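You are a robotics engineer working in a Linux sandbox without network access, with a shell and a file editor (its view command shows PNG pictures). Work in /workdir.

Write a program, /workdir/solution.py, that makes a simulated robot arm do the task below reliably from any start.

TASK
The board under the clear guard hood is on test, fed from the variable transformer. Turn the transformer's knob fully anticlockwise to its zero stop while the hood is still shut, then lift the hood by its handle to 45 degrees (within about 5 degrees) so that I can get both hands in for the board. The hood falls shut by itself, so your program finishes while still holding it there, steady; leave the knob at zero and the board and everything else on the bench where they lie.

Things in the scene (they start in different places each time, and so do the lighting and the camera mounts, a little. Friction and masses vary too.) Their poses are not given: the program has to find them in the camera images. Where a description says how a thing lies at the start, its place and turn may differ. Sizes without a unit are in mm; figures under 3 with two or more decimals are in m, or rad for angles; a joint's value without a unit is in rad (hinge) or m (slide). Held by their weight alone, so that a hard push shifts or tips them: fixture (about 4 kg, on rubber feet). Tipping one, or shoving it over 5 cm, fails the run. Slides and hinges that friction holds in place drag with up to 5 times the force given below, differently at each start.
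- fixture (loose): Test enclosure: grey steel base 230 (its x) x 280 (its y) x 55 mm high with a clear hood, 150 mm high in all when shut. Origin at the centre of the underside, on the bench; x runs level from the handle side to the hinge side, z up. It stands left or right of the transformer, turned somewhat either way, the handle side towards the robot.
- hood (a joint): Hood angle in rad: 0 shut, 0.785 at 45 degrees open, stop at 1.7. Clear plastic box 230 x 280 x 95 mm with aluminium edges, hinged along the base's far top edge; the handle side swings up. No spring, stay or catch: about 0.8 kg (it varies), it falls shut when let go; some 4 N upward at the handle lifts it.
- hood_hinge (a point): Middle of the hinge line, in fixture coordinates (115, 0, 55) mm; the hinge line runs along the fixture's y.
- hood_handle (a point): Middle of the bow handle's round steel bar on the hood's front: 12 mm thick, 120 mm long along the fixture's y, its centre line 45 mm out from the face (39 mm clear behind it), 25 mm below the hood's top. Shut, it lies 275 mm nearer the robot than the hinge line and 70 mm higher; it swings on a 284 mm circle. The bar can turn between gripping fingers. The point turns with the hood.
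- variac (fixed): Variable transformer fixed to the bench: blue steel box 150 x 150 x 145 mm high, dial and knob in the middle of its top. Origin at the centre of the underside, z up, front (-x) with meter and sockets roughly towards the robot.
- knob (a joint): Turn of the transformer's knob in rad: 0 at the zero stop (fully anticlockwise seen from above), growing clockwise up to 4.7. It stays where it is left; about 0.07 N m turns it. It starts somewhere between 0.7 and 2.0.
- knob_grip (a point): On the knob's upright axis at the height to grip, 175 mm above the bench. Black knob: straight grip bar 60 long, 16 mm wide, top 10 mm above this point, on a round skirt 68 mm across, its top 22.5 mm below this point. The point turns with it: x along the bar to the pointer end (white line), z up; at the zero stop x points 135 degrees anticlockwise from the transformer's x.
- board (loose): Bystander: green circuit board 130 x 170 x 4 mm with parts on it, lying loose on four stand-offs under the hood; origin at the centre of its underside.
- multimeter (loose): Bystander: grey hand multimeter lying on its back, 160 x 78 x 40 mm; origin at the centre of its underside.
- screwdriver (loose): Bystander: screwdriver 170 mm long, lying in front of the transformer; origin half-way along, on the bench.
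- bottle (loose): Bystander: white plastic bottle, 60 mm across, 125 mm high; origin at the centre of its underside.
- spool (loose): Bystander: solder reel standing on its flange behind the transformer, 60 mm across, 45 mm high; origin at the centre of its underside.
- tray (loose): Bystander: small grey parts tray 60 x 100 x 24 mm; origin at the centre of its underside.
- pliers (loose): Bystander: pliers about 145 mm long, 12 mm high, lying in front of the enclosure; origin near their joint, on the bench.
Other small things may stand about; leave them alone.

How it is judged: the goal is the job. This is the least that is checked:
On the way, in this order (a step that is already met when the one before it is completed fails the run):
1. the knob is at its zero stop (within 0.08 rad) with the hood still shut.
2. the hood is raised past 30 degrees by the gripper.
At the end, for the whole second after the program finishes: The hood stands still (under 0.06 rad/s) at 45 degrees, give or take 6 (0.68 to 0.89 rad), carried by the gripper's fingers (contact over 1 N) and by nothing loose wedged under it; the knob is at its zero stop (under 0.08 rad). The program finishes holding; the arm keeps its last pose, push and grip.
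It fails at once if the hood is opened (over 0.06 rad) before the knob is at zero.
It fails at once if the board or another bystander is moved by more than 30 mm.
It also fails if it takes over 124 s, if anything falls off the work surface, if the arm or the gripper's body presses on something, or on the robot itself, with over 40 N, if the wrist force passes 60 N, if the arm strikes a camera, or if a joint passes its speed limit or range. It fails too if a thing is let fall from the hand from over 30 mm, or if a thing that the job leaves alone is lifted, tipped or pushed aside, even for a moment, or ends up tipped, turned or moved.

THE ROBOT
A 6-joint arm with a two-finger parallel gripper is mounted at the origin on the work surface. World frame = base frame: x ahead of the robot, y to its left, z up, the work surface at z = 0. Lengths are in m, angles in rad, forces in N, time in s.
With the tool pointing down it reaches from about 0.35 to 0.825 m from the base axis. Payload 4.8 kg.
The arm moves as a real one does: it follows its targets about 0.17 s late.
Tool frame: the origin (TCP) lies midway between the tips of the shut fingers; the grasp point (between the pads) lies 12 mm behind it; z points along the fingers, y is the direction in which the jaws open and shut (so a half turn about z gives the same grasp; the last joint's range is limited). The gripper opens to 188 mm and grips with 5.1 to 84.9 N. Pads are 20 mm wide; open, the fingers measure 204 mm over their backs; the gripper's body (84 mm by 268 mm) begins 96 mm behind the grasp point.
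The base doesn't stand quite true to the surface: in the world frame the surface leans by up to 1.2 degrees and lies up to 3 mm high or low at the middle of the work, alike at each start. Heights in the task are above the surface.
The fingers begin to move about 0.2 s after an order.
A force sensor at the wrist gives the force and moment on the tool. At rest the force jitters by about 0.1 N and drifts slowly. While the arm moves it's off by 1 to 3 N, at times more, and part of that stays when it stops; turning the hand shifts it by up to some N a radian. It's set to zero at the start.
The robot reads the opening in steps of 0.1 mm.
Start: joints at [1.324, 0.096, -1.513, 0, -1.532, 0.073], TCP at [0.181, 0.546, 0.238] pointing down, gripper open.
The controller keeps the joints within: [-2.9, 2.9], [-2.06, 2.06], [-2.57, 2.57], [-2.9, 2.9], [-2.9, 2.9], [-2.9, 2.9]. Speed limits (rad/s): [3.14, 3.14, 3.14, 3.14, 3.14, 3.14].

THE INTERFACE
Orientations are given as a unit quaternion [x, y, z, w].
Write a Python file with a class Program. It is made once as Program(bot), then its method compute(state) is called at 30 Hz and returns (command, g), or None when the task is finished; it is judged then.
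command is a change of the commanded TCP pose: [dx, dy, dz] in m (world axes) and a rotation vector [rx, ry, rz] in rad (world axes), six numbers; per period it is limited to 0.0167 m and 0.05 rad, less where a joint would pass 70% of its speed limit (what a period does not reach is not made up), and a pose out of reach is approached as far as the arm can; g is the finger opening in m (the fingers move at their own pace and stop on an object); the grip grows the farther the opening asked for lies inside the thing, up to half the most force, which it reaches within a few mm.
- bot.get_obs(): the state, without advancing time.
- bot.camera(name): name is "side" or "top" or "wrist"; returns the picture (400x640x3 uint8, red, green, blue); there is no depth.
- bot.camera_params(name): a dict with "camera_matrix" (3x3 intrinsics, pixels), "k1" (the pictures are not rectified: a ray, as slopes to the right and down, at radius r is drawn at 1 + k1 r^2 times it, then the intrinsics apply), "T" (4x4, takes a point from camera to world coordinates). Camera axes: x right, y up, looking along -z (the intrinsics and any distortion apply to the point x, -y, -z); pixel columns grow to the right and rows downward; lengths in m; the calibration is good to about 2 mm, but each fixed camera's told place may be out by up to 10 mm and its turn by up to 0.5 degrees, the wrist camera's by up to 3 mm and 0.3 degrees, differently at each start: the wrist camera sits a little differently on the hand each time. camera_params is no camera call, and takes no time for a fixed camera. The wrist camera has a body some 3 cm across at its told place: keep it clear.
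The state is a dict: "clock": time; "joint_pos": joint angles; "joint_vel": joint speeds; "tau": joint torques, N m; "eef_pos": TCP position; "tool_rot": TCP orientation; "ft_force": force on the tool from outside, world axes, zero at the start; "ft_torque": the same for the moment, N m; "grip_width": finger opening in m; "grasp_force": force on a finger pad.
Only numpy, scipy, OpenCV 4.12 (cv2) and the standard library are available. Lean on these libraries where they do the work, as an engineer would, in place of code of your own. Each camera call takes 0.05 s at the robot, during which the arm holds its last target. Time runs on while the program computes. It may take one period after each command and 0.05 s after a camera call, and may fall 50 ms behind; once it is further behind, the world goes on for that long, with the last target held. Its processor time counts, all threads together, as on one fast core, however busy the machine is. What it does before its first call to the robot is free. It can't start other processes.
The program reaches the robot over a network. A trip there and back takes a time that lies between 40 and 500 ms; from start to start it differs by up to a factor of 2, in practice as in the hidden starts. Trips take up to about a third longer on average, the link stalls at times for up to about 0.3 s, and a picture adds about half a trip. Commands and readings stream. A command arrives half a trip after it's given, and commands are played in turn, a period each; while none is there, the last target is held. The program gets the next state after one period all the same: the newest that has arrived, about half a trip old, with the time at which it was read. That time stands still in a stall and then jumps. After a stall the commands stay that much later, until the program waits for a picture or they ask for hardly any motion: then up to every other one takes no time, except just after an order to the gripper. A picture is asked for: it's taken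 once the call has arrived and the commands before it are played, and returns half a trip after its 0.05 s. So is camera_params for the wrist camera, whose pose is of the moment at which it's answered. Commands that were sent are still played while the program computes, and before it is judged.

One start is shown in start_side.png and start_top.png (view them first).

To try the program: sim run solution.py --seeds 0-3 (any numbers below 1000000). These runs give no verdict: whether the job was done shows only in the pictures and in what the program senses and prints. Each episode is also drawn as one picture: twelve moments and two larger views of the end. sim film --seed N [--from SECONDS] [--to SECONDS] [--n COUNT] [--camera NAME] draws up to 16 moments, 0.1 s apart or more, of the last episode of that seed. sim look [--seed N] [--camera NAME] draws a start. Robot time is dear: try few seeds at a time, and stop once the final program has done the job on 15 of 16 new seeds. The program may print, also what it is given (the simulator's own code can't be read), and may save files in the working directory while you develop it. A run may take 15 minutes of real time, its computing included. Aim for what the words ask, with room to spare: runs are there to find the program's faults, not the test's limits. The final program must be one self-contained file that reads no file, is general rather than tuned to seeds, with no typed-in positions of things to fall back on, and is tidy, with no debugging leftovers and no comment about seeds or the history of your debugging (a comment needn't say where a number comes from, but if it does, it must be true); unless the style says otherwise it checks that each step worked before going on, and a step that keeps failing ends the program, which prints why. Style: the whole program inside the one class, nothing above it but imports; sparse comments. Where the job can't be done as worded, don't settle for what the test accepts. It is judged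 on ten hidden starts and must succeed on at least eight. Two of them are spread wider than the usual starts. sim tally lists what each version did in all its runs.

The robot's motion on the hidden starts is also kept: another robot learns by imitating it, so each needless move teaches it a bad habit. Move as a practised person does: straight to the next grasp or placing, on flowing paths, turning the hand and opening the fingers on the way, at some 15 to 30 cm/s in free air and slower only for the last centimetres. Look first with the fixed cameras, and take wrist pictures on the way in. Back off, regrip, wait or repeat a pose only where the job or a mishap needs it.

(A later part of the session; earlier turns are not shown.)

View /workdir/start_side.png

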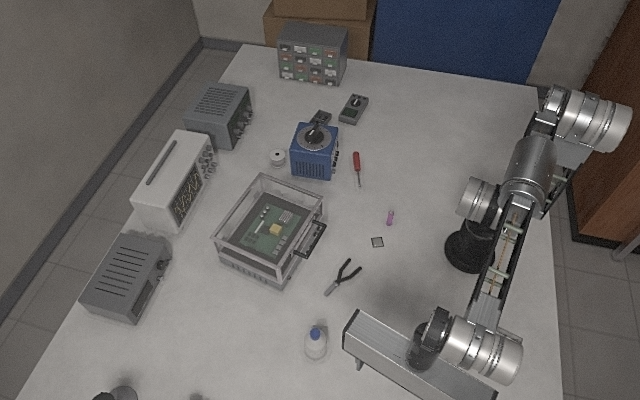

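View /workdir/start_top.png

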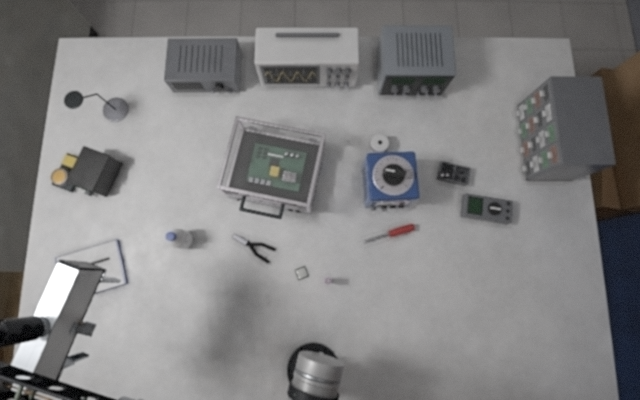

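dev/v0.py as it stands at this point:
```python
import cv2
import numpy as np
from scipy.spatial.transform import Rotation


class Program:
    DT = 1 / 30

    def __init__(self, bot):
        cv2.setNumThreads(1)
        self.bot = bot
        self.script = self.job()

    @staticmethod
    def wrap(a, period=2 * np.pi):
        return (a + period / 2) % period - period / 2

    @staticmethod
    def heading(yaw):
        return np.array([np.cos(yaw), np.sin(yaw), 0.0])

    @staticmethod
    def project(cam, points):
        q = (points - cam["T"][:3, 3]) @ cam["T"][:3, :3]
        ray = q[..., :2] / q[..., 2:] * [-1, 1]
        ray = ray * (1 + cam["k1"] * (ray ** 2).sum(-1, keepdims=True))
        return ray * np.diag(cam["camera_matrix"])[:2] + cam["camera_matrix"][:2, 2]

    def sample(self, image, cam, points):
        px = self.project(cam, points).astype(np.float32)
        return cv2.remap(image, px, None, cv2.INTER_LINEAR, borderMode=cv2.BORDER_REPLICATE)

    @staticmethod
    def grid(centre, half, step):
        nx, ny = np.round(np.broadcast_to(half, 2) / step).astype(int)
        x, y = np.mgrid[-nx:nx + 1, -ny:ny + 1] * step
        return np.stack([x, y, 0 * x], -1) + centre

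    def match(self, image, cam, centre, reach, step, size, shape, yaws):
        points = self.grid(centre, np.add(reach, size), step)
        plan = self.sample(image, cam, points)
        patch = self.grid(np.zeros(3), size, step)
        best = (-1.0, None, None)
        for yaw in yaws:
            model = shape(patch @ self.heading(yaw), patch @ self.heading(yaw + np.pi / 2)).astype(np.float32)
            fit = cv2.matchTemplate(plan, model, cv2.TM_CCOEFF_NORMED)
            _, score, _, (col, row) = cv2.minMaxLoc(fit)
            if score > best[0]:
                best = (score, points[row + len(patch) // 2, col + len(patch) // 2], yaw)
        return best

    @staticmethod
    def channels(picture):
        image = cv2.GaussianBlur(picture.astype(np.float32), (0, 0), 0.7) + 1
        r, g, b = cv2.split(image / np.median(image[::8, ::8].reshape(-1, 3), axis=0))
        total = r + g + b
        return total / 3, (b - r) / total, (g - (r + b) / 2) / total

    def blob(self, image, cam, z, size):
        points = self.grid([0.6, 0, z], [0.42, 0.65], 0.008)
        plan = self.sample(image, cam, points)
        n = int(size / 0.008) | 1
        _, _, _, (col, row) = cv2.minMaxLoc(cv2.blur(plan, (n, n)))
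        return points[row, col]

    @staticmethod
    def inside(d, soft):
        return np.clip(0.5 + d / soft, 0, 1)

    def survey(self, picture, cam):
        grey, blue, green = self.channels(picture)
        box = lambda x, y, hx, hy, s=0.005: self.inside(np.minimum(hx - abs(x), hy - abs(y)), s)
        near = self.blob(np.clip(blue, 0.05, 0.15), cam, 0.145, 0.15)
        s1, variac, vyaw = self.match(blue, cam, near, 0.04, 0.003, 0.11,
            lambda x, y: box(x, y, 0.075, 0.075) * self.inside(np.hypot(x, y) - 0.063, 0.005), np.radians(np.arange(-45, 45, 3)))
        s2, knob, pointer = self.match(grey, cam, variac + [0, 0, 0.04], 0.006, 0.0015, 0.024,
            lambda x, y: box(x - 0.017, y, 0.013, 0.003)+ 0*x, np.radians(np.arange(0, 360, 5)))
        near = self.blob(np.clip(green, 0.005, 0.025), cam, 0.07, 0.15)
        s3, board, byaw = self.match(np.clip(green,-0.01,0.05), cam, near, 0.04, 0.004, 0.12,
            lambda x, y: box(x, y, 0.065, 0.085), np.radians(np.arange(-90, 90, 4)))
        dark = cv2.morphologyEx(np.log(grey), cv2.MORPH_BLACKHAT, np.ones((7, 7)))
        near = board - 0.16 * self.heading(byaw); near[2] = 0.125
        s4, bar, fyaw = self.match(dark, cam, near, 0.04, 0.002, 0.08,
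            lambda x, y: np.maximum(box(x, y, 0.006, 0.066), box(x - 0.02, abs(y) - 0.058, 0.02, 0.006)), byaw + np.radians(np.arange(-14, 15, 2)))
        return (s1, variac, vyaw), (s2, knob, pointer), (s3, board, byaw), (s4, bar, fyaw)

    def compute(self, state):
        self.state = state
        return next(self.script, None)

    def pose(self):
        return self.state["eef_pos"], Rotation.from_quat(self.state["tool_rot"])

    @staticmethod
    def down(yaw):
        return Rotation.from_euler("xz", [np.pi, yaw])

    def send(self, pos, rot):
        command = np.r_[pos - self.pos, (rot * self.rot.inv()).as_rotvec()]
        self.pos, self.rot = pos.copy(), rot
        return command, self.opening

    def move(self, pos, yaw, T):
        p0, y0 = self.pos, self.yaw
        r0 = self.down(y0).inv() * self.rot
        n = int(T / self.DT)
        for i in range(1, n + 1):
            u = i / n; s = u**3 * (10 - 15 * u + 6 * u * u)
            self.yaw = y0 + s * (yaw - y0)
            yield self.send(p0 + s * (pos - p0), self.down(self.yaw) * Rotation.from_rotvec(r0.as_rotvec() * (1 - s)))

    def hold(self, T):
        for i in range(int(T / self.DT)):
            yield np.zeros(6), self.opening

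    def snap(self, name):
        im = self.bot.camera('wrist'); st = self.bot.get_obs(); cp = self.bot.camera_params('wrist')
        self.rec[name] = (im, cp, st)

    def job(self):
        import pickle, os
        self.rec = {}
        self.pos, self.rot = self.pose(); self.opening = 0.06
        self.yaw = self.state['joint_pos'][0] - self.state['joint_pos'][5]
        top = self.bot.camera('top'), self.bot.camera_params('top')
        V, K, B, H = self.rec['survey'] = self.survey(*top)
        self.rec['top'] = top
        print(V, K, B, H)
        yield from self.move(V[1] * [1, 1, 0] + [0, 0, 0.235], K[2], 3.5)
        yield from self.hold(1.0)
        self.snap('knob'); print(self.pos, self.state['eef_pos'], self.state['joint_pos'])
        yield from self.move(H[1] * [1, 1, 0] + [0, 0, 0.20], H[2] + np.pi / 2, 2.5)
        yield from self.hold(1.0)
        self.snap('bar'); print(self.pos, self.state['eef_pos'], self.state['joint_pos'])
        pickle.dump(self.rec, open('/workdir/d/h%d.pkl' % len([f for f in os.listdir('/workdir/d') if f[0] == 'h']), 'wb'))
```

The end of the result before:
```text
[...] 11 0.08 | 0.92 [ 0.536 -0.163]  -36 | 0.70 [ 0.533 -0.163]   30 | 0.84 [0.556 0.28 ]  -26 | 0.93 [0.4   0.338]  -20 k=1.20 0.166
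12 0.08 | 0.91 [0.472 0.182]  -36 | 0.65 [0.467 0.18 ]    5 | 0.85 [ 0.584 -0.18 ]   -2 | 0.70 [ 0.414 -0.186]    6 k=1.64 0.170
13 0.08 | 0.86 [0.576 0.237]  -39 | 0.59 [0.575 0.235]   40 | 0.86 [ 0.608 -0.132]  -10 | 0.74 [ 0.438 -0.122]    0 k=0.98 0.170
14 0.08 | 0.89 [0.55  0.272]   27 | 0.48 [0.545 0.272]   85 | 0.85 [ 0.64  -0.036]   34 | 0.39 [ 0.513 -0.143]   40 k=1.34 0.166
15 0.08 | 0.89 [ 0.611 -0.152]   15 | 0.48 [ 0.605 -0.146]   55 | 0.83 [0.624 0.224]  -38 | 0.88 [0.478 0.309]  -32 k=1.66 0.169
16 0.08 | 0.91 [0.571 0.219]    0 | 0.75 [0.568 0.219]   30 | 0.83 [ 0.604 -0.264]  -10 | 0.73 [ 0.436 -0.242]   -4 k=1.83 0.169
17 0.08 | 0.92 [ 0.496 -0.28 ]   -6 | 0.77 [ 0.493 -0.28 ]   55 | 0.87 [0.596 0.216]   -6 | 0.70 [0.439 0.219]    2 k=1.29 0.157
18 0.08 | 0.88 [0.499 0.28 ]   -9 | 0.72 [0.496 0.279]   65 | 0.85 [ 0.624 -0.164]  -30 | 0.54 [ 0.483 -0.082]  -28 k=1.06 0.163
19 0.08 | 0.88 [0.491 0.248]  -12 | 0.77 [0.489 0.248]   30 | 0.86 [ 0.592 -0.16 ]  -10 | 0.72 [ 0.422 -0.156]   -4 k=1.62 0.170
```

```bash
cd /workdir; for s in 0 6 14 13; do sim run dev/v0.py --seeds $s; done; python3 - <<'E'
import pickle,cv2,numpy as np
o=[pickle.load(open(f'd/h{i}.pkl','rb')) for i in range(4)]
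cv2.imwrite('dev/r.png',cv2.resize(np.vstack([np.hstack([r['knob'][0],r['bar'][0]]) for r in o])[...,::-1],None,fx=1.3,fy=1.3))
E
```

View /workdir/dev/r.png

```text
seed 0: ran (11.11 s, 0.08 s of it while the program computed)
  peaks (forces smoothed over 0.04 s; joint_speed as a share of its limit): {'wrist_N': 2.67, 'joint_speed': 0.27}
  printed:
    (0.9336255788803101, array([ 0.603, -0.064,  0.145]), np.float64(0.3665191429188092)) (0.7490738034248352, array([ 0.6015, -0.064 ,  0.185 ]), np.float64(0.6981317007977318)) (0.8379777669906616, array([0.572, 0.272, 0.07 ]), np.float64(-0.4537856055185257)) (0.6774067282676697, array([0.41619295, 0.33213938, 0.125     ]), np.float64(-0.4188790204786391))
    [ 0.603 -0.064  0.235] [ 0.60387154 -0.06299245  0.24118078] [-0.03602989  0.17238005 -1.42455619  0.00187302 -1.53662876 -0.73665479]
    [0.41619295 0.33213938 0.2       ] [0.41711396 0.33308126 0.20616786] [ 7.53021265e-01 -1.24799883e-02 -1.68571048e+00 -8.91388812e-04
     -1.46014629e+00 -4.01026420e-01]
seed 0 drawn, picture: /workdir/pics/film_21_0.png
1 run
seed 6: ran (10.83 s, 0.08 s of it while the program computed)
  peaks (forces smoothed over 0.04 s; joint_speed as a share of its limit): {'wrist_N': 3.61, 'joint_speed': 0.35}
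  printed:
    (0.9298142790794373, array([ 0.571, -0.213,  0.145]), np.float64(-0.2617993877991494)) (0.7844185829162598, array([ 0.5695, -0.2115,  0.185 ]), np.float64(0.8726646259971648)) (0.8517020344734192, array([0.592, 0.164, 0.07 ]), np.float64(-0.4537856055185257)) (0.7943909168243408, array([0.44419295, 0.22613938, 0.125     ]), np.float64(-0.3141592653589793))
    [ 0.571 -0.213  0.235] [ 0.57190802 -0.21194023  0.24119155] [-0.28922426  0.18123294 -1.41425035  0.00505476 -1.53951721 -1.16471692]
    [0.44419295 0.22613938 0.2       ] [0.44509    0.22707832 0.20614591] [ 5.54476806e-01 -1.01424084e-01 -1.77078451e+00  1.65422971e-03
     -1.46416626e+00 -7.04579938e-01]
seed 6 drawn, picture: /workdir/pics/film_22_6.png
1 run
seed 14: ran (10.8 s, 0.08 s of it while the program computed)
  peaks (forces smoothed over 0.04 s; joint_speed as a share of its limit): {'wrist_N': 2.75, 'joint_speed': 0.36}
  printed:
    (0.8937329649925232, array([0.55 , 0.272, 0.145]), np.float64(0.47123889803846897)) (0.48045119643211365, array([0.5455, 0.272 , 0.185 ]), np.float64(1.4835298641951802)) (0.8478345274925232, array([ 0.64 , -0.036,  0.07 ]), np.float64(0.5934119456780721)) (0.3922145664691925, array([ 0.51335399, -0.14347086,  0.125     ]), np.float64(0.6981317007977319))
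    [0.55  0.272 0.235] [0.55085595 0.27298904 0.24120878] [ 0.52608689  0.19320392 -1.4007794   0.00366036 -1.54024609 -0.9599793 ]
    [ 0.51335399 -0.14347086  0.2       ] [ 0.51436728 -0.14228622  0.20617689] [-1.97012099e-01 -1.38604220e-03 -1.67375976e+00  8.26599979e-03
     -1.47219002e+00 -2.46909914e+00]
seed 14 drawn, picture: /workdir/pics/film_23_14.png
1 run
seed 13: ran (11.2 s, 0.08 s of it while the program computed)
  peaks (forces smoothed over 0.04 s; joint_speed as a share of its limit): {'wrist_N': 4.37, 'joint_speed': 0.37}
  printed:
    (0.8643742799758911, array([0.576, 0.237, 0.145]), np.float64(-0.6806784082777885)) (0.590182363986969, array([0.5745, 0.2355, 0.185 ]), np.float64(0.6981317007977318)) (0.862121045589447, array([ 0.608, -0.132,  0.07 ]), np.float64(-0.17453292519943295)) (0.7437345385551453, array([ 0.43843076, -0.12221629,  0.125     ]), np.float64(0.0))
    [0.576 0.237 0.235] [0.57689174 0.23796616 0.2411773 ] [ 0.45973164  0.21668061 -1.37449975 -0.00222988 -1.54247489 -0.24068409]
    [ 0.43843076 -0.12221629  0.2       ] [ 0.43939296 -0.12115727  0.20622958] [-0.18353412 -0.21292879 -1.86889762  0.0080424  -1.48283385 -1.75781682]
seed 13 drawn, picture: /workdir/pics/film_24_13.png
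1 run
```

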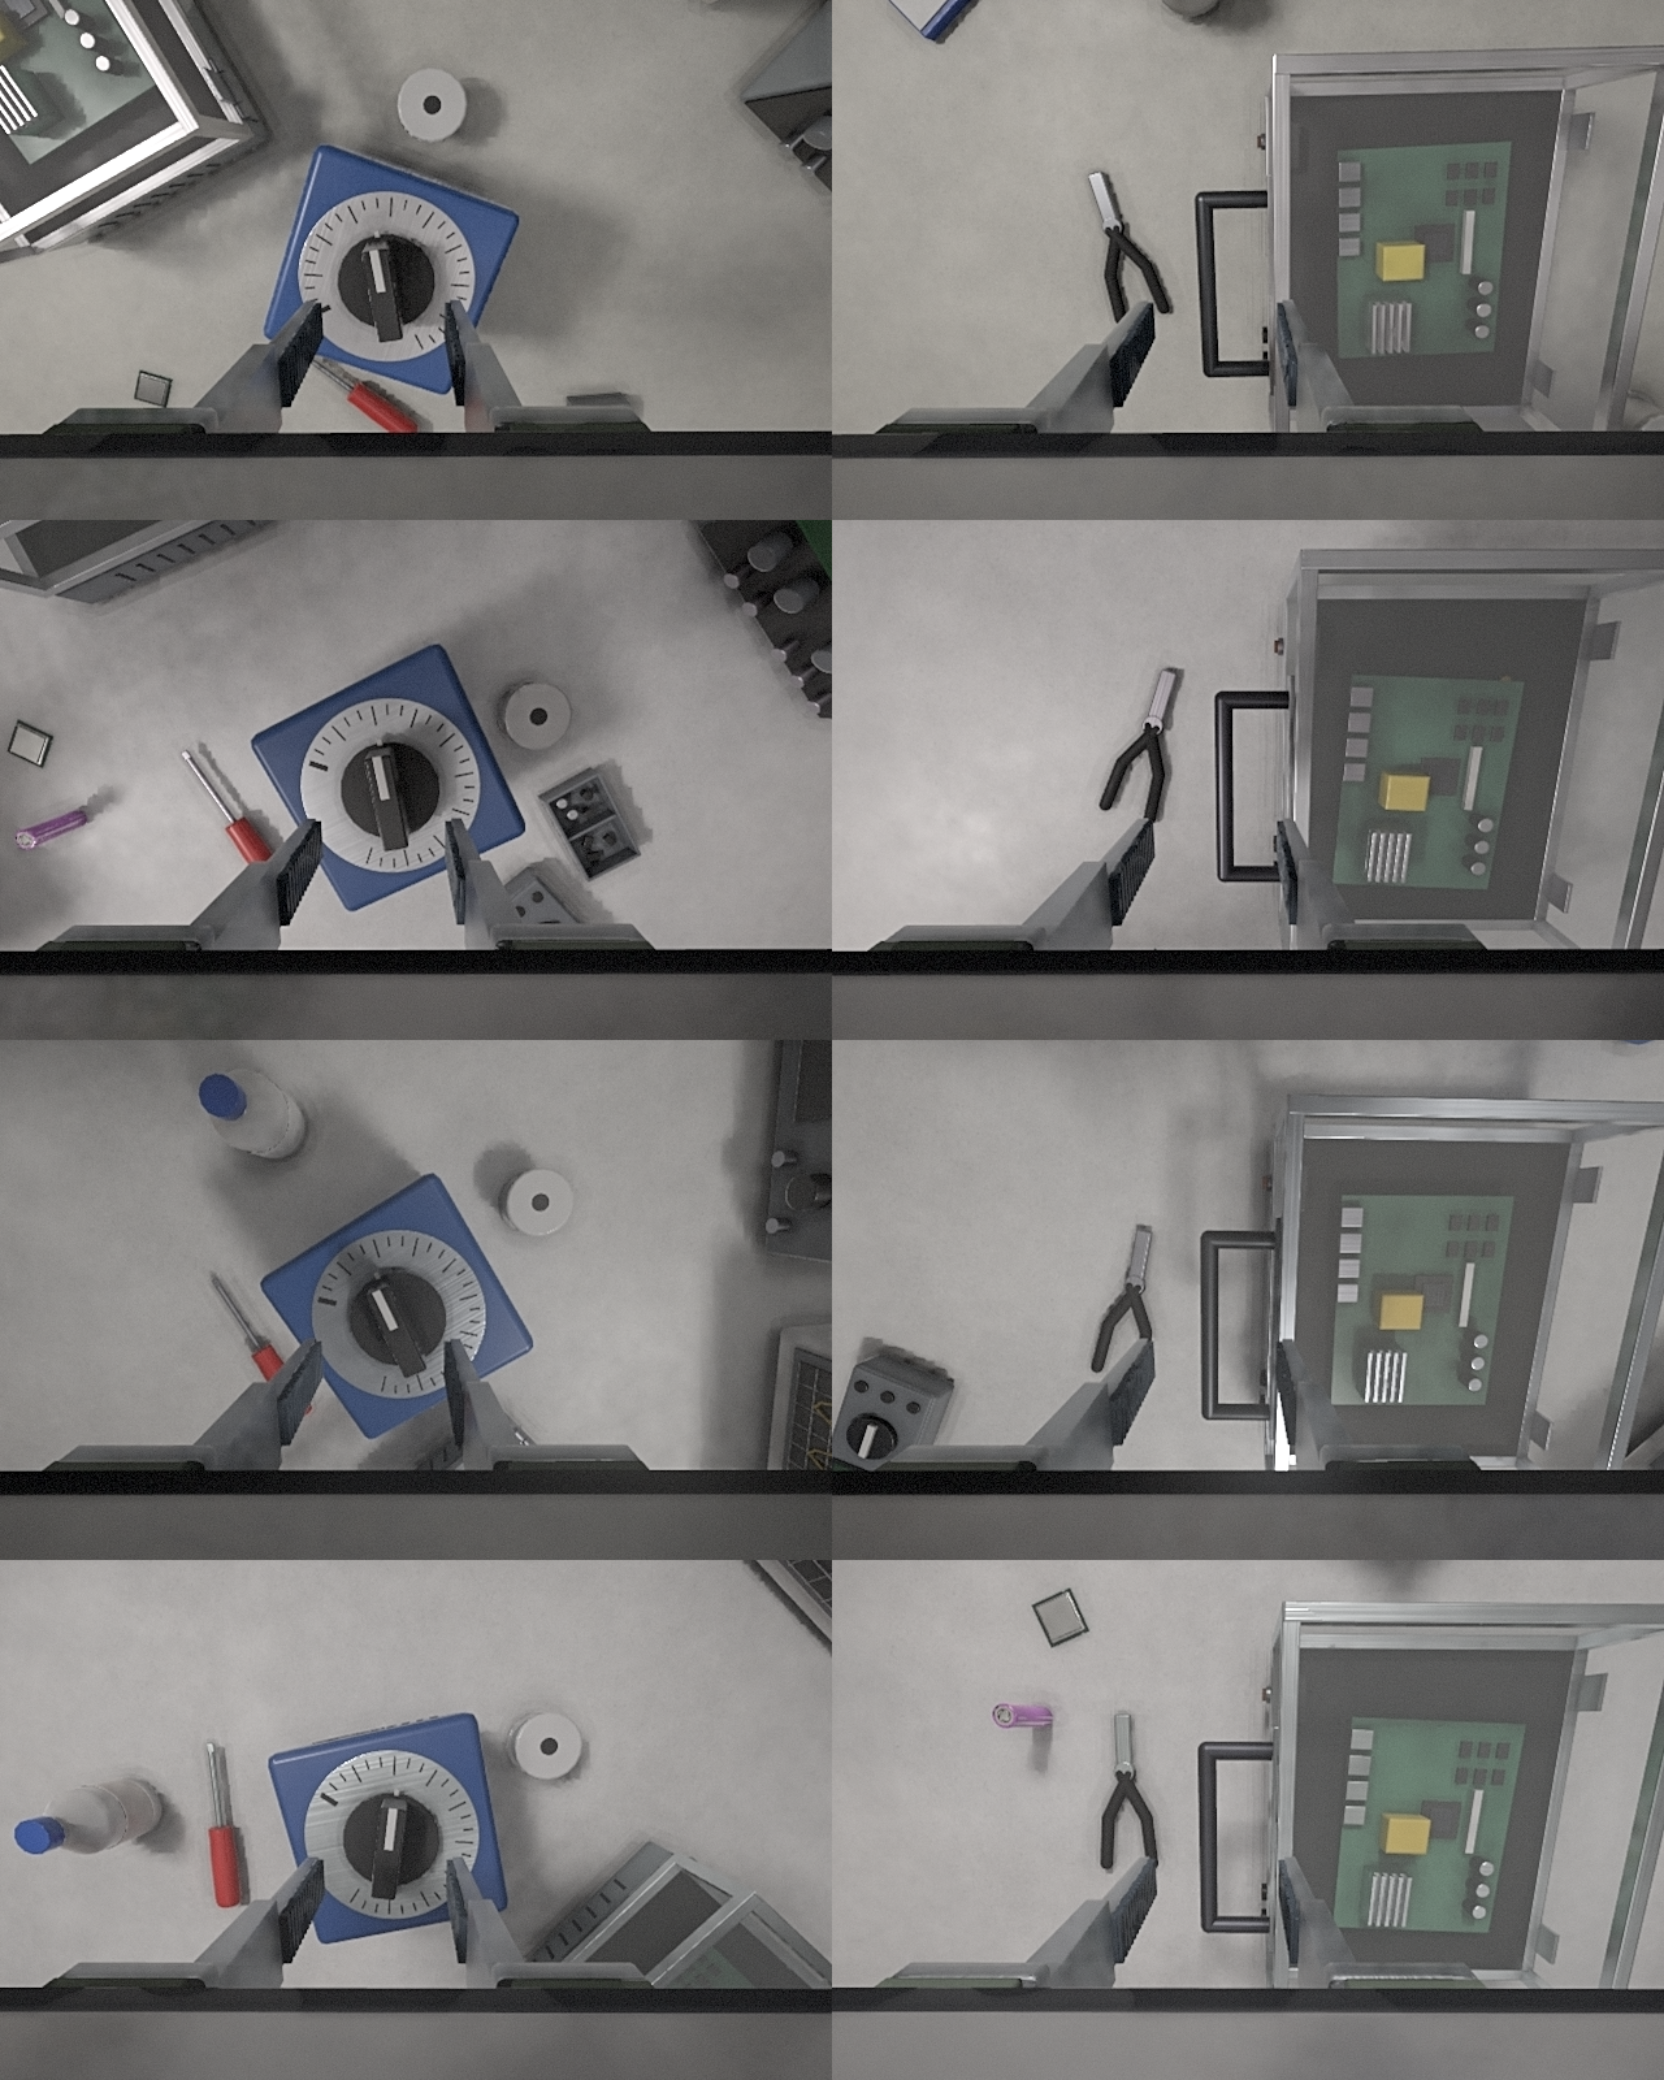

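```bash
cd /workdir; cat > dev/t1.py <<'E'
import sys,pickle,time,numpy as np
sys.path.insert(0,'dev');from v0 import *
P=Program(None);rows=[]
for i in range(4):
    o=pickle.load(open(f'd/h{i}.pkl','rb'));V,K,B,H=o['survey']
    def rr(name,c,z,yaw,half,step):
        g=P.grid(np.zeros(3),half,step)[::-1,::-1]
        pts=g@Rotation.from_euler('z',yaw).as_matrix().T+[c[0],c[1],z]
        return P.sample(o[name][0],o[name][1],pts)
    rows.append(np.hstack([rr('knob',V[1],.146,V[2],.09,.0004),rr('knob',V[1],.185,K[2],.045,.0002),rr('bar',H[1],.125,H[2],.09,.0004)]))
cv2.imwrite('dev/r.png',np.vstack(rows)[...,::-1])
ims=[pickle.load(open(f'd/p{i}.pkl','rb'))['wrist'][0] for i in range(10)]
cv2.imwrite('dev/r2.png',cv2.resize(np.vstack([np.hstack([m[220:260,125:165] for m in ims]),np.hstack([m[220:260,425:465] for m in ims])])[...,::-1],None,fx=4,fy=4,interpolation=cv2.INTER_NEAREST))
E
python3 dev/t1.py
```

View /workdir/dev/r.png

View /workdir/dev/r2.png

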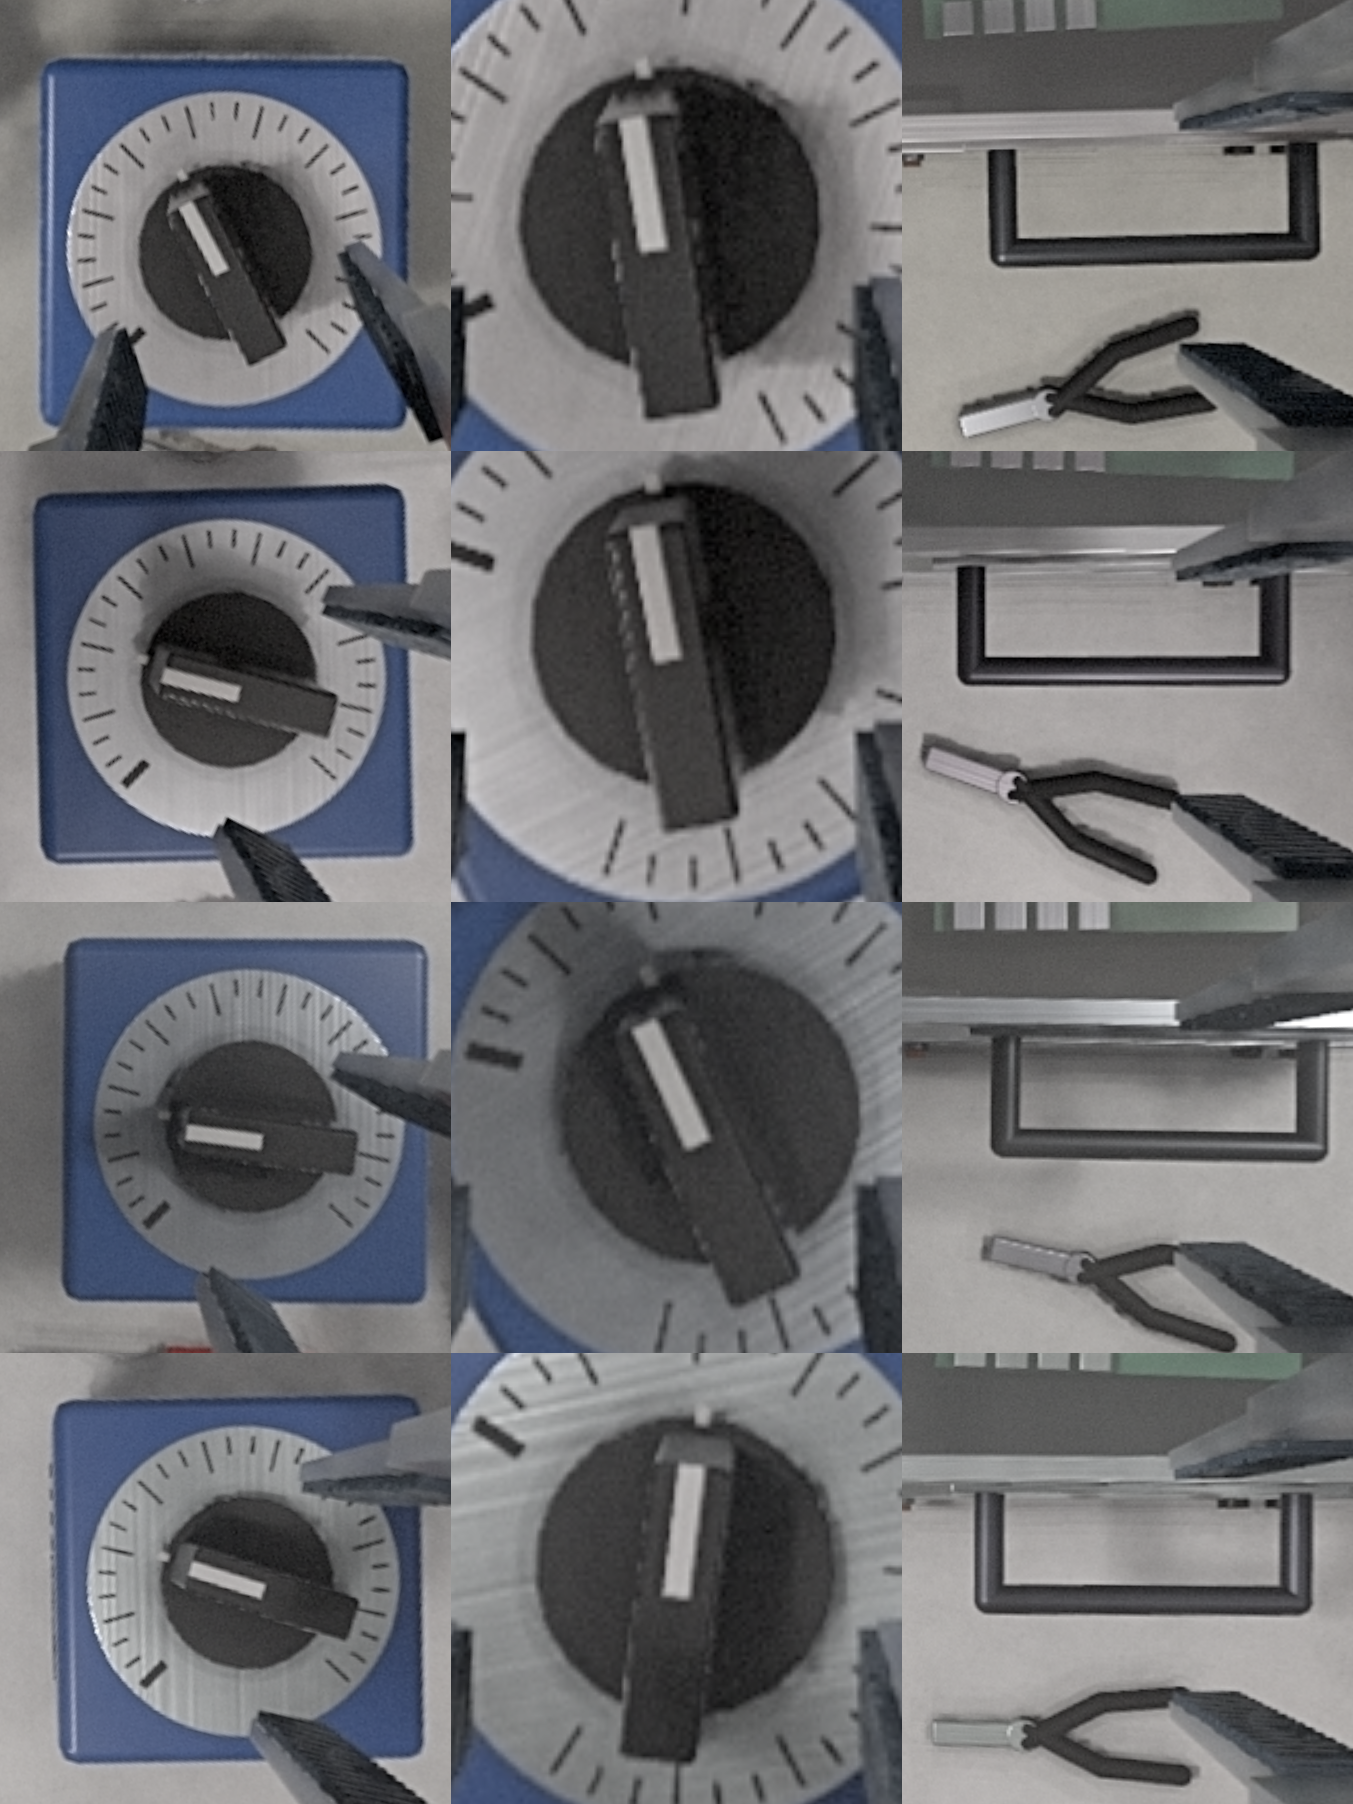

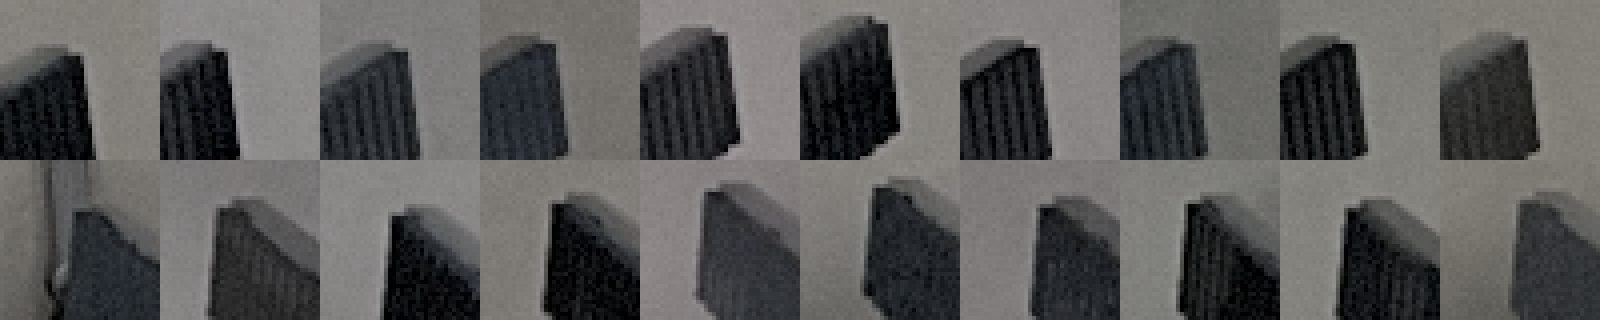

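```bash
cd /workdir; cat > solution.py <<'E'
import cv2
import numpy as np
from scipy.optimize import least_squares
from scipy.spatial.transform import Rotation


class Program:
    """Turns the transformer's knob to its zero stop, then lifts the hood to 45 degrees and holds it."""

    DT = 1 / 30
    UP = np.array([0.0, 0.0, 1.0])
    PAD_DEPTH = 0.012
    ARM_OFFSET = 0.041  # the tool's sideways distance from the plane of joint 1
    WRIST_LIMIT = 2.9

    DIAL_Z, DIAL_RADIUS = 0.146, 0.063
    GRIP_Z, KNOB_TOP_Z = 0.175, 0.185
    ZERO_BEARING = np.radians(135)
    BAR_Z, BAR_RADIUS = 0.125, 0.006
    HINGE_AHEAD, HINGE_BELOW = 0.275, 0.070
    HOOD_GOAL = np.radians(45)

    class Failed(Exception):
        pass

    def __init__(self, bot):
        cv2.setNumThreads(1)
        self.bot = bot
        self.script = self.job()

    def compute(self, state):
        self.state = state
        try:
            return next(self.script, None)
        except self.Failed as why:
            print("Stopped:", why)
            return None

    # ---- geometry

    @staticmethod
    def wrap(angle, period=2 * np.pi):
        return (angle + period / 2) % period - period / 2

    @staticmethod
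    def heading(yaw):
        return np.stack([np.cos(yaw), np.sin(yaw), np.zeros_like(yaw, dtype=float)], -1)

    @staticmethod
    def unit(v):
        return v / np.linalg.norm(v, axis=-1, keepdims=True)

    @staticmethod
    def downward(yaw):
        return Rotation.from_euler("xz", [np.pi, yaw])

    @staticmethod
    def tool_frame(state):
        frame = np.eye(4)
        frame[:3, :3] = Rotation.from_quat(state["tool_rot"]).as_matrix()
        frame[:3, 3] = state["eef_pos"]
        return frame

    # ---- vision

    @staticmethod
    def project(cam, points):
        local = (points - cam["T"][:3, 3]) @ cam["T"][:3, :3]
        ray = local[..., :2] / local[..., 2:] * [-1, 1]
        ray = ray * (1 + cam["k1"] * (ray ** 2).sum(-1, keepdims=True))
        return ray * np.diag(cam["camera_matrix"])[:2] + cam["camera_matrix"][:2, 2]

    @staticmethod
    def sample(image, pixels):
        return cv2.remap(image, pixels.astype(np.float32), None, cv2.INTER_LINEAR, borderMode=cv2.BORDER_REPLICATE)

    @staticmethod
    def channels(picture):
        """Brightness, blueness and greenness, relative to the bench."""
        image = cv2.GaussianBlur(picture.astype(np.float32), (0, 0), 0.7) + 1
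        r, g, b = cv2.split(image / np.median(image[::8, ::8].reshape(-1, 3), axis=0))
        total = r + g + b
        return total / 3, (b - r) / total, (g - (r + b) / 2) / total

    @staticmethod
    def grid(centre, half, step):
        nx, ny = np.round(np.broadcast_to(half, 2) / step).astype(int)
        x, y = np.mgrid[-nx:nx + 1, -ny:ny + 1] * step
        return np.stack([x, y, 0 * x], -1) + centre

    @staticmethod
    def box(x, y, half_x, half_y):
        return np.minimum(half_x - abs(x), half_y - abs(y))

    def variac_shape(self, x, y):
        return np.minimum(self.box(x, y, 0.075, 0.075), np.hypot(x, y) - self.DIAL_RADIUS)

    def pointer_shape(self, x, y):
        return self.box(x - 0.0155, y, 0.0135, 0.0028)

    def board_shape(self, x, y):
        return self.box(x, y, 0.065, 0.085)

    def handle_shape(self, x, y):
        return np.maximum(self.box(x, y, 0.006, 0.066), self.box(x - 0.02, abs(y) - 0.06, 0.02, 0.006))

    def blob(self, image, cam, z):
        """The place on the bench, at height z, around which the image is strongest."""
        points = self.grid([0.6, 0, z], [0.42, 0.65], 0.008)
        row, col = cv2.minMaxLoc(cv2.blur(self.sample(image, self.project(cam, points)), (19, 19)))[3][::-1]
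        return points[row, col]

    def match(self, image, cam, shape, size, centre, reach, step, yaws):
        """Best correlation of a level shape (signed distance, positive inside): score, place, yaw."""
        points = self.grid(centre, size + reach, step)
        plan = self.sample(image, self.project(cam, points))
        patch = self.grid(np.zeros(3), size, step)
        best = (-1.0, centre, yaws[0])
        for yaw in yaws:
            depth = shape(patch @ self.heading(yaw), patch @ self.heading(yaw + np.pi / 2))
            model = np.clip(depth / step, -1, 1).astype(np.float32)
            _, score, _, (col, row) = cv2.minMaxLoc(cv2.matchTemplate(plan, model, cv2.TM_CCOEFF_NORMED))
            if score > best[0]:
                best = (score, points[row + len(patch) // 2, col + len(patch) // 2], yaw)
        return best

    def fit_edges(self, image, cam, outline, guess, spread, reaches):
        """Fits outline(params) -> (points, tangents, normals), across which the image rises along the normal.

        Returns the parameters and the share of the outline that lies on an edge.
        """
        params = guess = np.asarray(guess, float)
        for reach in reaches:
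            points, tangents, normals = outline(params)
            pixels = self.project(cam, points)
            across = self.unit(self.project(cam, points + 1e-4 * tangents) - pixels)[:, ::-1] * [1, -1]
            across *= np.sign(((self.project(cam, points + 1e-4 * normals) - pixels) * across).sum(1))[:, None]
            steps = np.arange(-reach, reach + 0.1, 0.25)
            line = pixels[:, None] + steps[:, None] * across[:, None]
            rise = self.sample(image, line + across[:, None]) - self.sample(image, line - across[:, None])
            peak = rise.max(1)
            seen = peak > 0.25 * np.median(peak)
            edge = line[np.arange(len(line)), rise.argmax(1)]

            def miss(p):
                return ((self.project(cam, outline(p)[0]) - edge) * across).sum(1)

            params = least_squares(lambda p: np.r_[miss(p)[seen], 0.3 * (p - guess) / spread], params,
                                   loss="cauchy", f_scale=reach / 6, x_scale=spread, max_nfev=12).x
        return params, np.mean(seen & (abs(miss(params)) < 0.8))

    def strokes(self, *lines):
        """Outline made of straight pieces (start, end, normal, number of points)."""
        parts = [(np.linspace(a, b, n), np.tile(np.subtract(b, a), (n, 1)), np.tile(normal, (n, 1)))
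                 for a, b, normal, n in lines]
        points, tangents, normals = (np.vstack(part).astype(float) for part in zip(*parts))
        return points, self.unit(tangents), normals

    @staticmethod
    def placed(outline, place, yaw):
        turn = Rotation.from_rotvec([0, 0, yaw]).as_matrix().T
        return outline[0] @ turn + place, outline[1] @ turn, outline[2] @ turn

    def survey(self, picture, cam):
        """Rough poses from a fixed camera: dial, transformer yaw, pointer yaw, handle, enclosure yaw."""
        grey, blue, green = self.channels(picture)
        near = self.blob(np.clip(blue, 0.05, 0.15), cam, self.DIAL_Z)
        score, dial, variac_yaw = self.match(blue, cam, self.variac_shape, 0.11, near, 0.04, 0.003,
                                             np.radians(np.arange(-45, 45, 3)))
        if score < 0.6:
            raise self.Failed("the transformer is not to be seen")
        _, _, pointer = self.match(grey, cam, self.pointer_shape, 0.024, dial + (self.KNOB_TOP_Z - self.DIAL_Z) * self.UP,
                                   0.003, 0.0015, variac_yaw + np.radians(np.arange(-90, 200, 5)))
        near = self.blob(np.clip(green, 0.005, 0.025), cam, 0.07)
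        score, board, yaw = self.match(np.clip(green, -0.01, 0.05), cam, self.board_shape, 0.12, near, 0.04, 0.004,
                                       np.radians(np.arange(-90, 90, 4)))
        if score < 0.55:
            raise self.Failed("the enclosure is not to be seen")
        near = np.r_[(board - 0.16 * self.heading(yaw))[:2], self.BAR_Z]
        thin = cv2.morphologyEx(np.log(grey), cv2.MORPH_BLACKHAT, np.ones((7, 7)))
        _, bar, yaw = self.match(thin, cam, self.handle_shape, 0.08, near, 0.04, 0.002,
                                 yaw + np.radians(np.arange(-14, 15, 2)))
        return dial, variac_yaw, pointer, bar, yaw

    def calibrate_wrist(self, picture, cam, state):
        """The wrist camera in the tool frame, shifted so that the pads are seen where they are."""
        cam = dict(cam, T=np.linalg.inv(self.tool_frame(state)) @ cam["T"])
        lines = []
        for side in (-1, 1):
            y = side * state["grip_width"] / 2
            lines += [([-0.008, y, 0], [0.008, y, 0], [0, 0, 1], 12),
                      ([-0.01, y, -0.003], [-0.01, y, -0.022], [-1, 0, 0], 16)]
        pads = self.strokes(*lines)
        shift, share = self.fit_edges(np.log(self.channels(picture)[0]), cam, lambda p: self.placed(pads, p, 0),
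                                      np.zeros(3), np.full(3, 0.002), (7, 3, 2))
        if share > 0.6 and np.linalg.norm(shift) < 0.006:
            cam["T"][:3, 3] -= shift
        return cam, shift, share

    def see_knob(self, picture, cam, near):
        """Dial centre, the pointer's yaw, and its yaw at the zero stop; None if they aren't clearly seen."""
        grey, blue, _ = self.channels(picture)
        score, dial, yaw = self.match(blue, cam, self.variac_shape, 0.1, near, 0.035, 0.002,
                                      np.radians(np.arange(-45, 45, 3)))
        angles = np.linspace(0, 2 * np.pi, 120, endpoint=False)
        rim = self.DIAL_RADIUS * self.heading(angles), self.heading(angles + np.pi / 2), self.heading(angles)
        dial, rim_share = self.fit_edges(blue, cam, lambda p: self.placed(rim, p, 0), dial, np.full(3, 0.01), (7, 3))
        ways = [self.heading(k * np.pi / 2) for k in range(4)]
        sides = self.strokes(*[(0.074 * a - 0.055 * b, 0.074 * a + 0.055 * b, -a, 20)
                               for a, b in zip(ways, ways[1:] + ways[:1])])
        (yaw,), _ = self.fit_edges(blue, cam, lambda p: self.placed(sides, dial, p[0]), [yaw], np.array([0.05]), (5,))

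        top = dial + (self.KNOB_TOP_Z - self.DIAL_Z) * self.UP
        radii = np.linspace(0.006, 0.024, 10)[:, None, None]
        angles = np.radians(np.arange(0, 360, 2))
        pointer = angles[self.sample(grey, self.project(cam, top + radii * self.heading(angles))).mean(0).argmax()]
        stripe = self.strokes(*[([0.005, 0.0028 * s, 0], [0.026, 0.0028 * s, 0], [0, -s, 0], 20) for s in (-1, 1)])
        (pointer, _), stripe_share = self.fit_edges(
            grey, cam, lambda p: self.placed(stripe, top + p[1] * self.heading(p[0] + np.pi / 2), p[0]),
            [pointer, 0], np.array([0.2, 0.001]), (4, 2))
        self.dbg = (score, rim_share, stripe_share, _)
        if score < 0.5 or rim_share < 0.45 or stripe_share < 0.6:
            return None
        # Of the square's four turns, only one puts the knob within its starting range.
        turn = 1.35 + self.wrap(yaw + self.ZERO_BEARING - pointer - 1.35, np.pi / 2)
        return dial, pointer, pointer + turn

    def see_handle(self, picture, cam, near, yaw):
        """Middle of the bar and the enclosure's yaw; None if they aren't clearly seen."""
        grey = np.log(self.channels(picture)[0])
        thin = cv2.morphologyEx(grey, cv2.MORPH_BLACKHAT, np.ones((25, 25)))
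        score, bar, yaw = self.match(thin, cam, self.handle_shape, 0.076, near, 0.036, 0.002,
                                     yaw + np.radians(np.arange(-14, 15, 2)))
        lines = []
        for s in (-1, 1):
            lines += [([0, -0.05, 0], [0, 0.05, 0], [s, 0, 0], 40)]
            lines += [([0.009, y, 0], [0.028, y, 0], [0, s, 0], 10) for y in (-0.06, 0.06)]
        axes = self.strokes(*lines)

        def silhouette(p):
            points, tangents, normals = self.placed(axes, p[:3], p[3])
            out = self.unit(np.cross(tangents, points - cam["T"][:3, 3]))
            out *= np.sign((out * normals).sum(1))[:, None]
            return points + self.BAR_RADIUS * out, tangents, out

        fit, share = self.fit_edges(grey, cam, silhouette, np.r_[bar, yaw], np.array([0.01, 0.01, 0.005, 0.05]), (5, 3))
        self.dbg = (score, share)
        return (fit[:3], fit[3]) if score > 0.3 and share > 0.5 else None
E
cat > dev/t2.py <<'E'
import sys,pickle,time,numpy as np
sys.path.insert(0,'.');from solution import *
np.set_printoptions(precision=4,suppress=True,linewidth=200)
P=Program.__new__(Program);S=[];C=[]
for i in range(20):
    o=pickle.load(open(f'd/p{i}.pkl','rb'));t=time.time()
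    cam,sh,share=P.calibrate_wrist(*o['wrist'],o['st']);S.append(sh)
    print(i,sh*1000,share,time.time()-t, np.round(np.degrees(P.survey(*o['top'])[2])))
print(np.mean(S,0)*1000,np.std(S,0)*1000)
for i in range(4):
    o=pickle.load(open(f'd/h{i}.pkl','rb'));V,K,B,H=o['survey'];t=time.time()
    print(P.see_knob(*o['knob'][:2],V[1]),P.dbg,time.time()-t);t=time.time()
    print('   ',P.see_handle(*o['bar'][:2],H[1],H[2]),P.dbg,time.time()-t)
E
sed -i 's/^        self.script = self.job()/        self.script = self.job()/' solution.py; OMP_NUM_THREADS=1 python3 dev/t2.py
```

```text
0 [-1.6013  0.2713 -2.6083] 0.8035714285714286 0.032172203063964844 41.0
1 [-0.5652 -1.888  -2.5359] 0.9821428571428571 0.011779069900512695 46.0
2 [-1.3806  0.9219 -1.77  ] 0.9821428571428571 0.01038503646850586 16.0
3 [ 0.6546  0.3917 -3.5794] 0.9821428571428571 0.011634111404418945 34.0
4 [1.0303 0.2952 0.2758] 0.9821428571428571 0.011739492416381836 27.0
5 [ 2.8348  0.7037 -0.9022] 0.9642857142857143 0.011411190032958984 66.0
6 [ 0.3183  1.0123 -4.3644] 1.0 0.011788368225097656 55.0
7 [ 0.2109 -0.2601 -2.831 ] 0.9464285714285714 0.013505697250366211 54.0
8 [ 0.0119 -0.7169 -2.7195] 0.9821428571428571 0.011054039001464844 -7.0
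9 [ 0.4926  1.4146 -2.2804] 1.0 0.011095046997070312 46.0
10 [-0.9226 -1.5325 -1.3507] 0.9107142857142857 0.01275491714477539 62.0
11 [-1.6426  1.337  -0.799 ] 0.8571428571428571 0.011400222778320312 34.0
12 [ 1.5895 -0.0177 -4.169 ] 1.0 0.011712074279785156 4.0
13 [ 0.6013  1.9453 -3.2105] 1.0 0.011815547943115234 41.0
14 [-0.7651  0.7491 -2.3267] 1.0 0.01224207878112793 87.0
15 [ 0.5828 -2.6077 -3.8342] 1.0 0.012082815170288086 70.0
16 [-1.1917 -0.1934 -3.1467] 0.9821428571428571 0.012230873107910156 33.0
17 [ 2.3858 -0.4442 -3.7649] 0.9821428571428571 0.012182235717773438 59.0
18 [-1.1007  0.4376 -4.0393] 0.9285714285714286 0.012219905853271484 66.0
19 [ 0.3258 -1.389  -1.8632] 0.9642857142857143 0.012119293212890625 28.0
[ 0.0934  0.0215 -2.591 ] [1.2313 1.1502 1.2164]
(array([ 0.5947, -0.0666,  0.1485]), np.float64(0.8597093641631528), np.float64(2.7372760096027515)) (0.803665280342102, np.float64(0.875), np.float64(1.0), np.float64(0.000336886745468328)) 0.041419029235839844
    (array([0.4023, 0.3258, 0.1224]), np.float64(-0.3990055285179873)) (0.567429780960083, np.float64(0.675)) 0.027102231979370117
(array([ 0.5713, -0.2123,  0.1514]), np.float64(1.0571961409857604), np.float64(2.121798046102493)) (0.8943283557891846, np.float64(0.9083333333333333), np.float64(1.0), np.float64(0.0004681050851207708)) 0.04056119918823242
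    (array([0.4466, 0.2271, 0.1252]), np.float64(-0.31608386799103994)) (0.5830726623535156, np.float64(0.625)) 0.026375532150268555
(array([0.5554, 0.2634, 0.1432]), np.float64(1.9094567932688329), np.float64(2.821784970318549)) (0.8459733128547668, np.float64(0.9083333333333333), np.float64(1.0), np.float64(7.293345185488874e-05)) 0.04155325889587402
    (array([ 0.5152, -0.1559,  0.13  ]), np.float64(0.6862646668455307)) (0.5680887699127197, np.float64(0.7333333333333333)) 0.027435302734375
(array([0.5702, 0.232 , 0.1446]), np.float64(0.5734418513460066), np.float64(1.6836424789166773)) (0.7969442009925842, np.float64(0.8583333333333333), np.float64(1.0), np.float64(0.0006715410040319259)) 0.0413966178894043
    (array([ 0.4302, -0.1264,  0.13  ]), np.float64(-0.0036603420259674678)) (0.5884189009666443, np.float64(0.8666666666666667)) 0.024770736694335938
```

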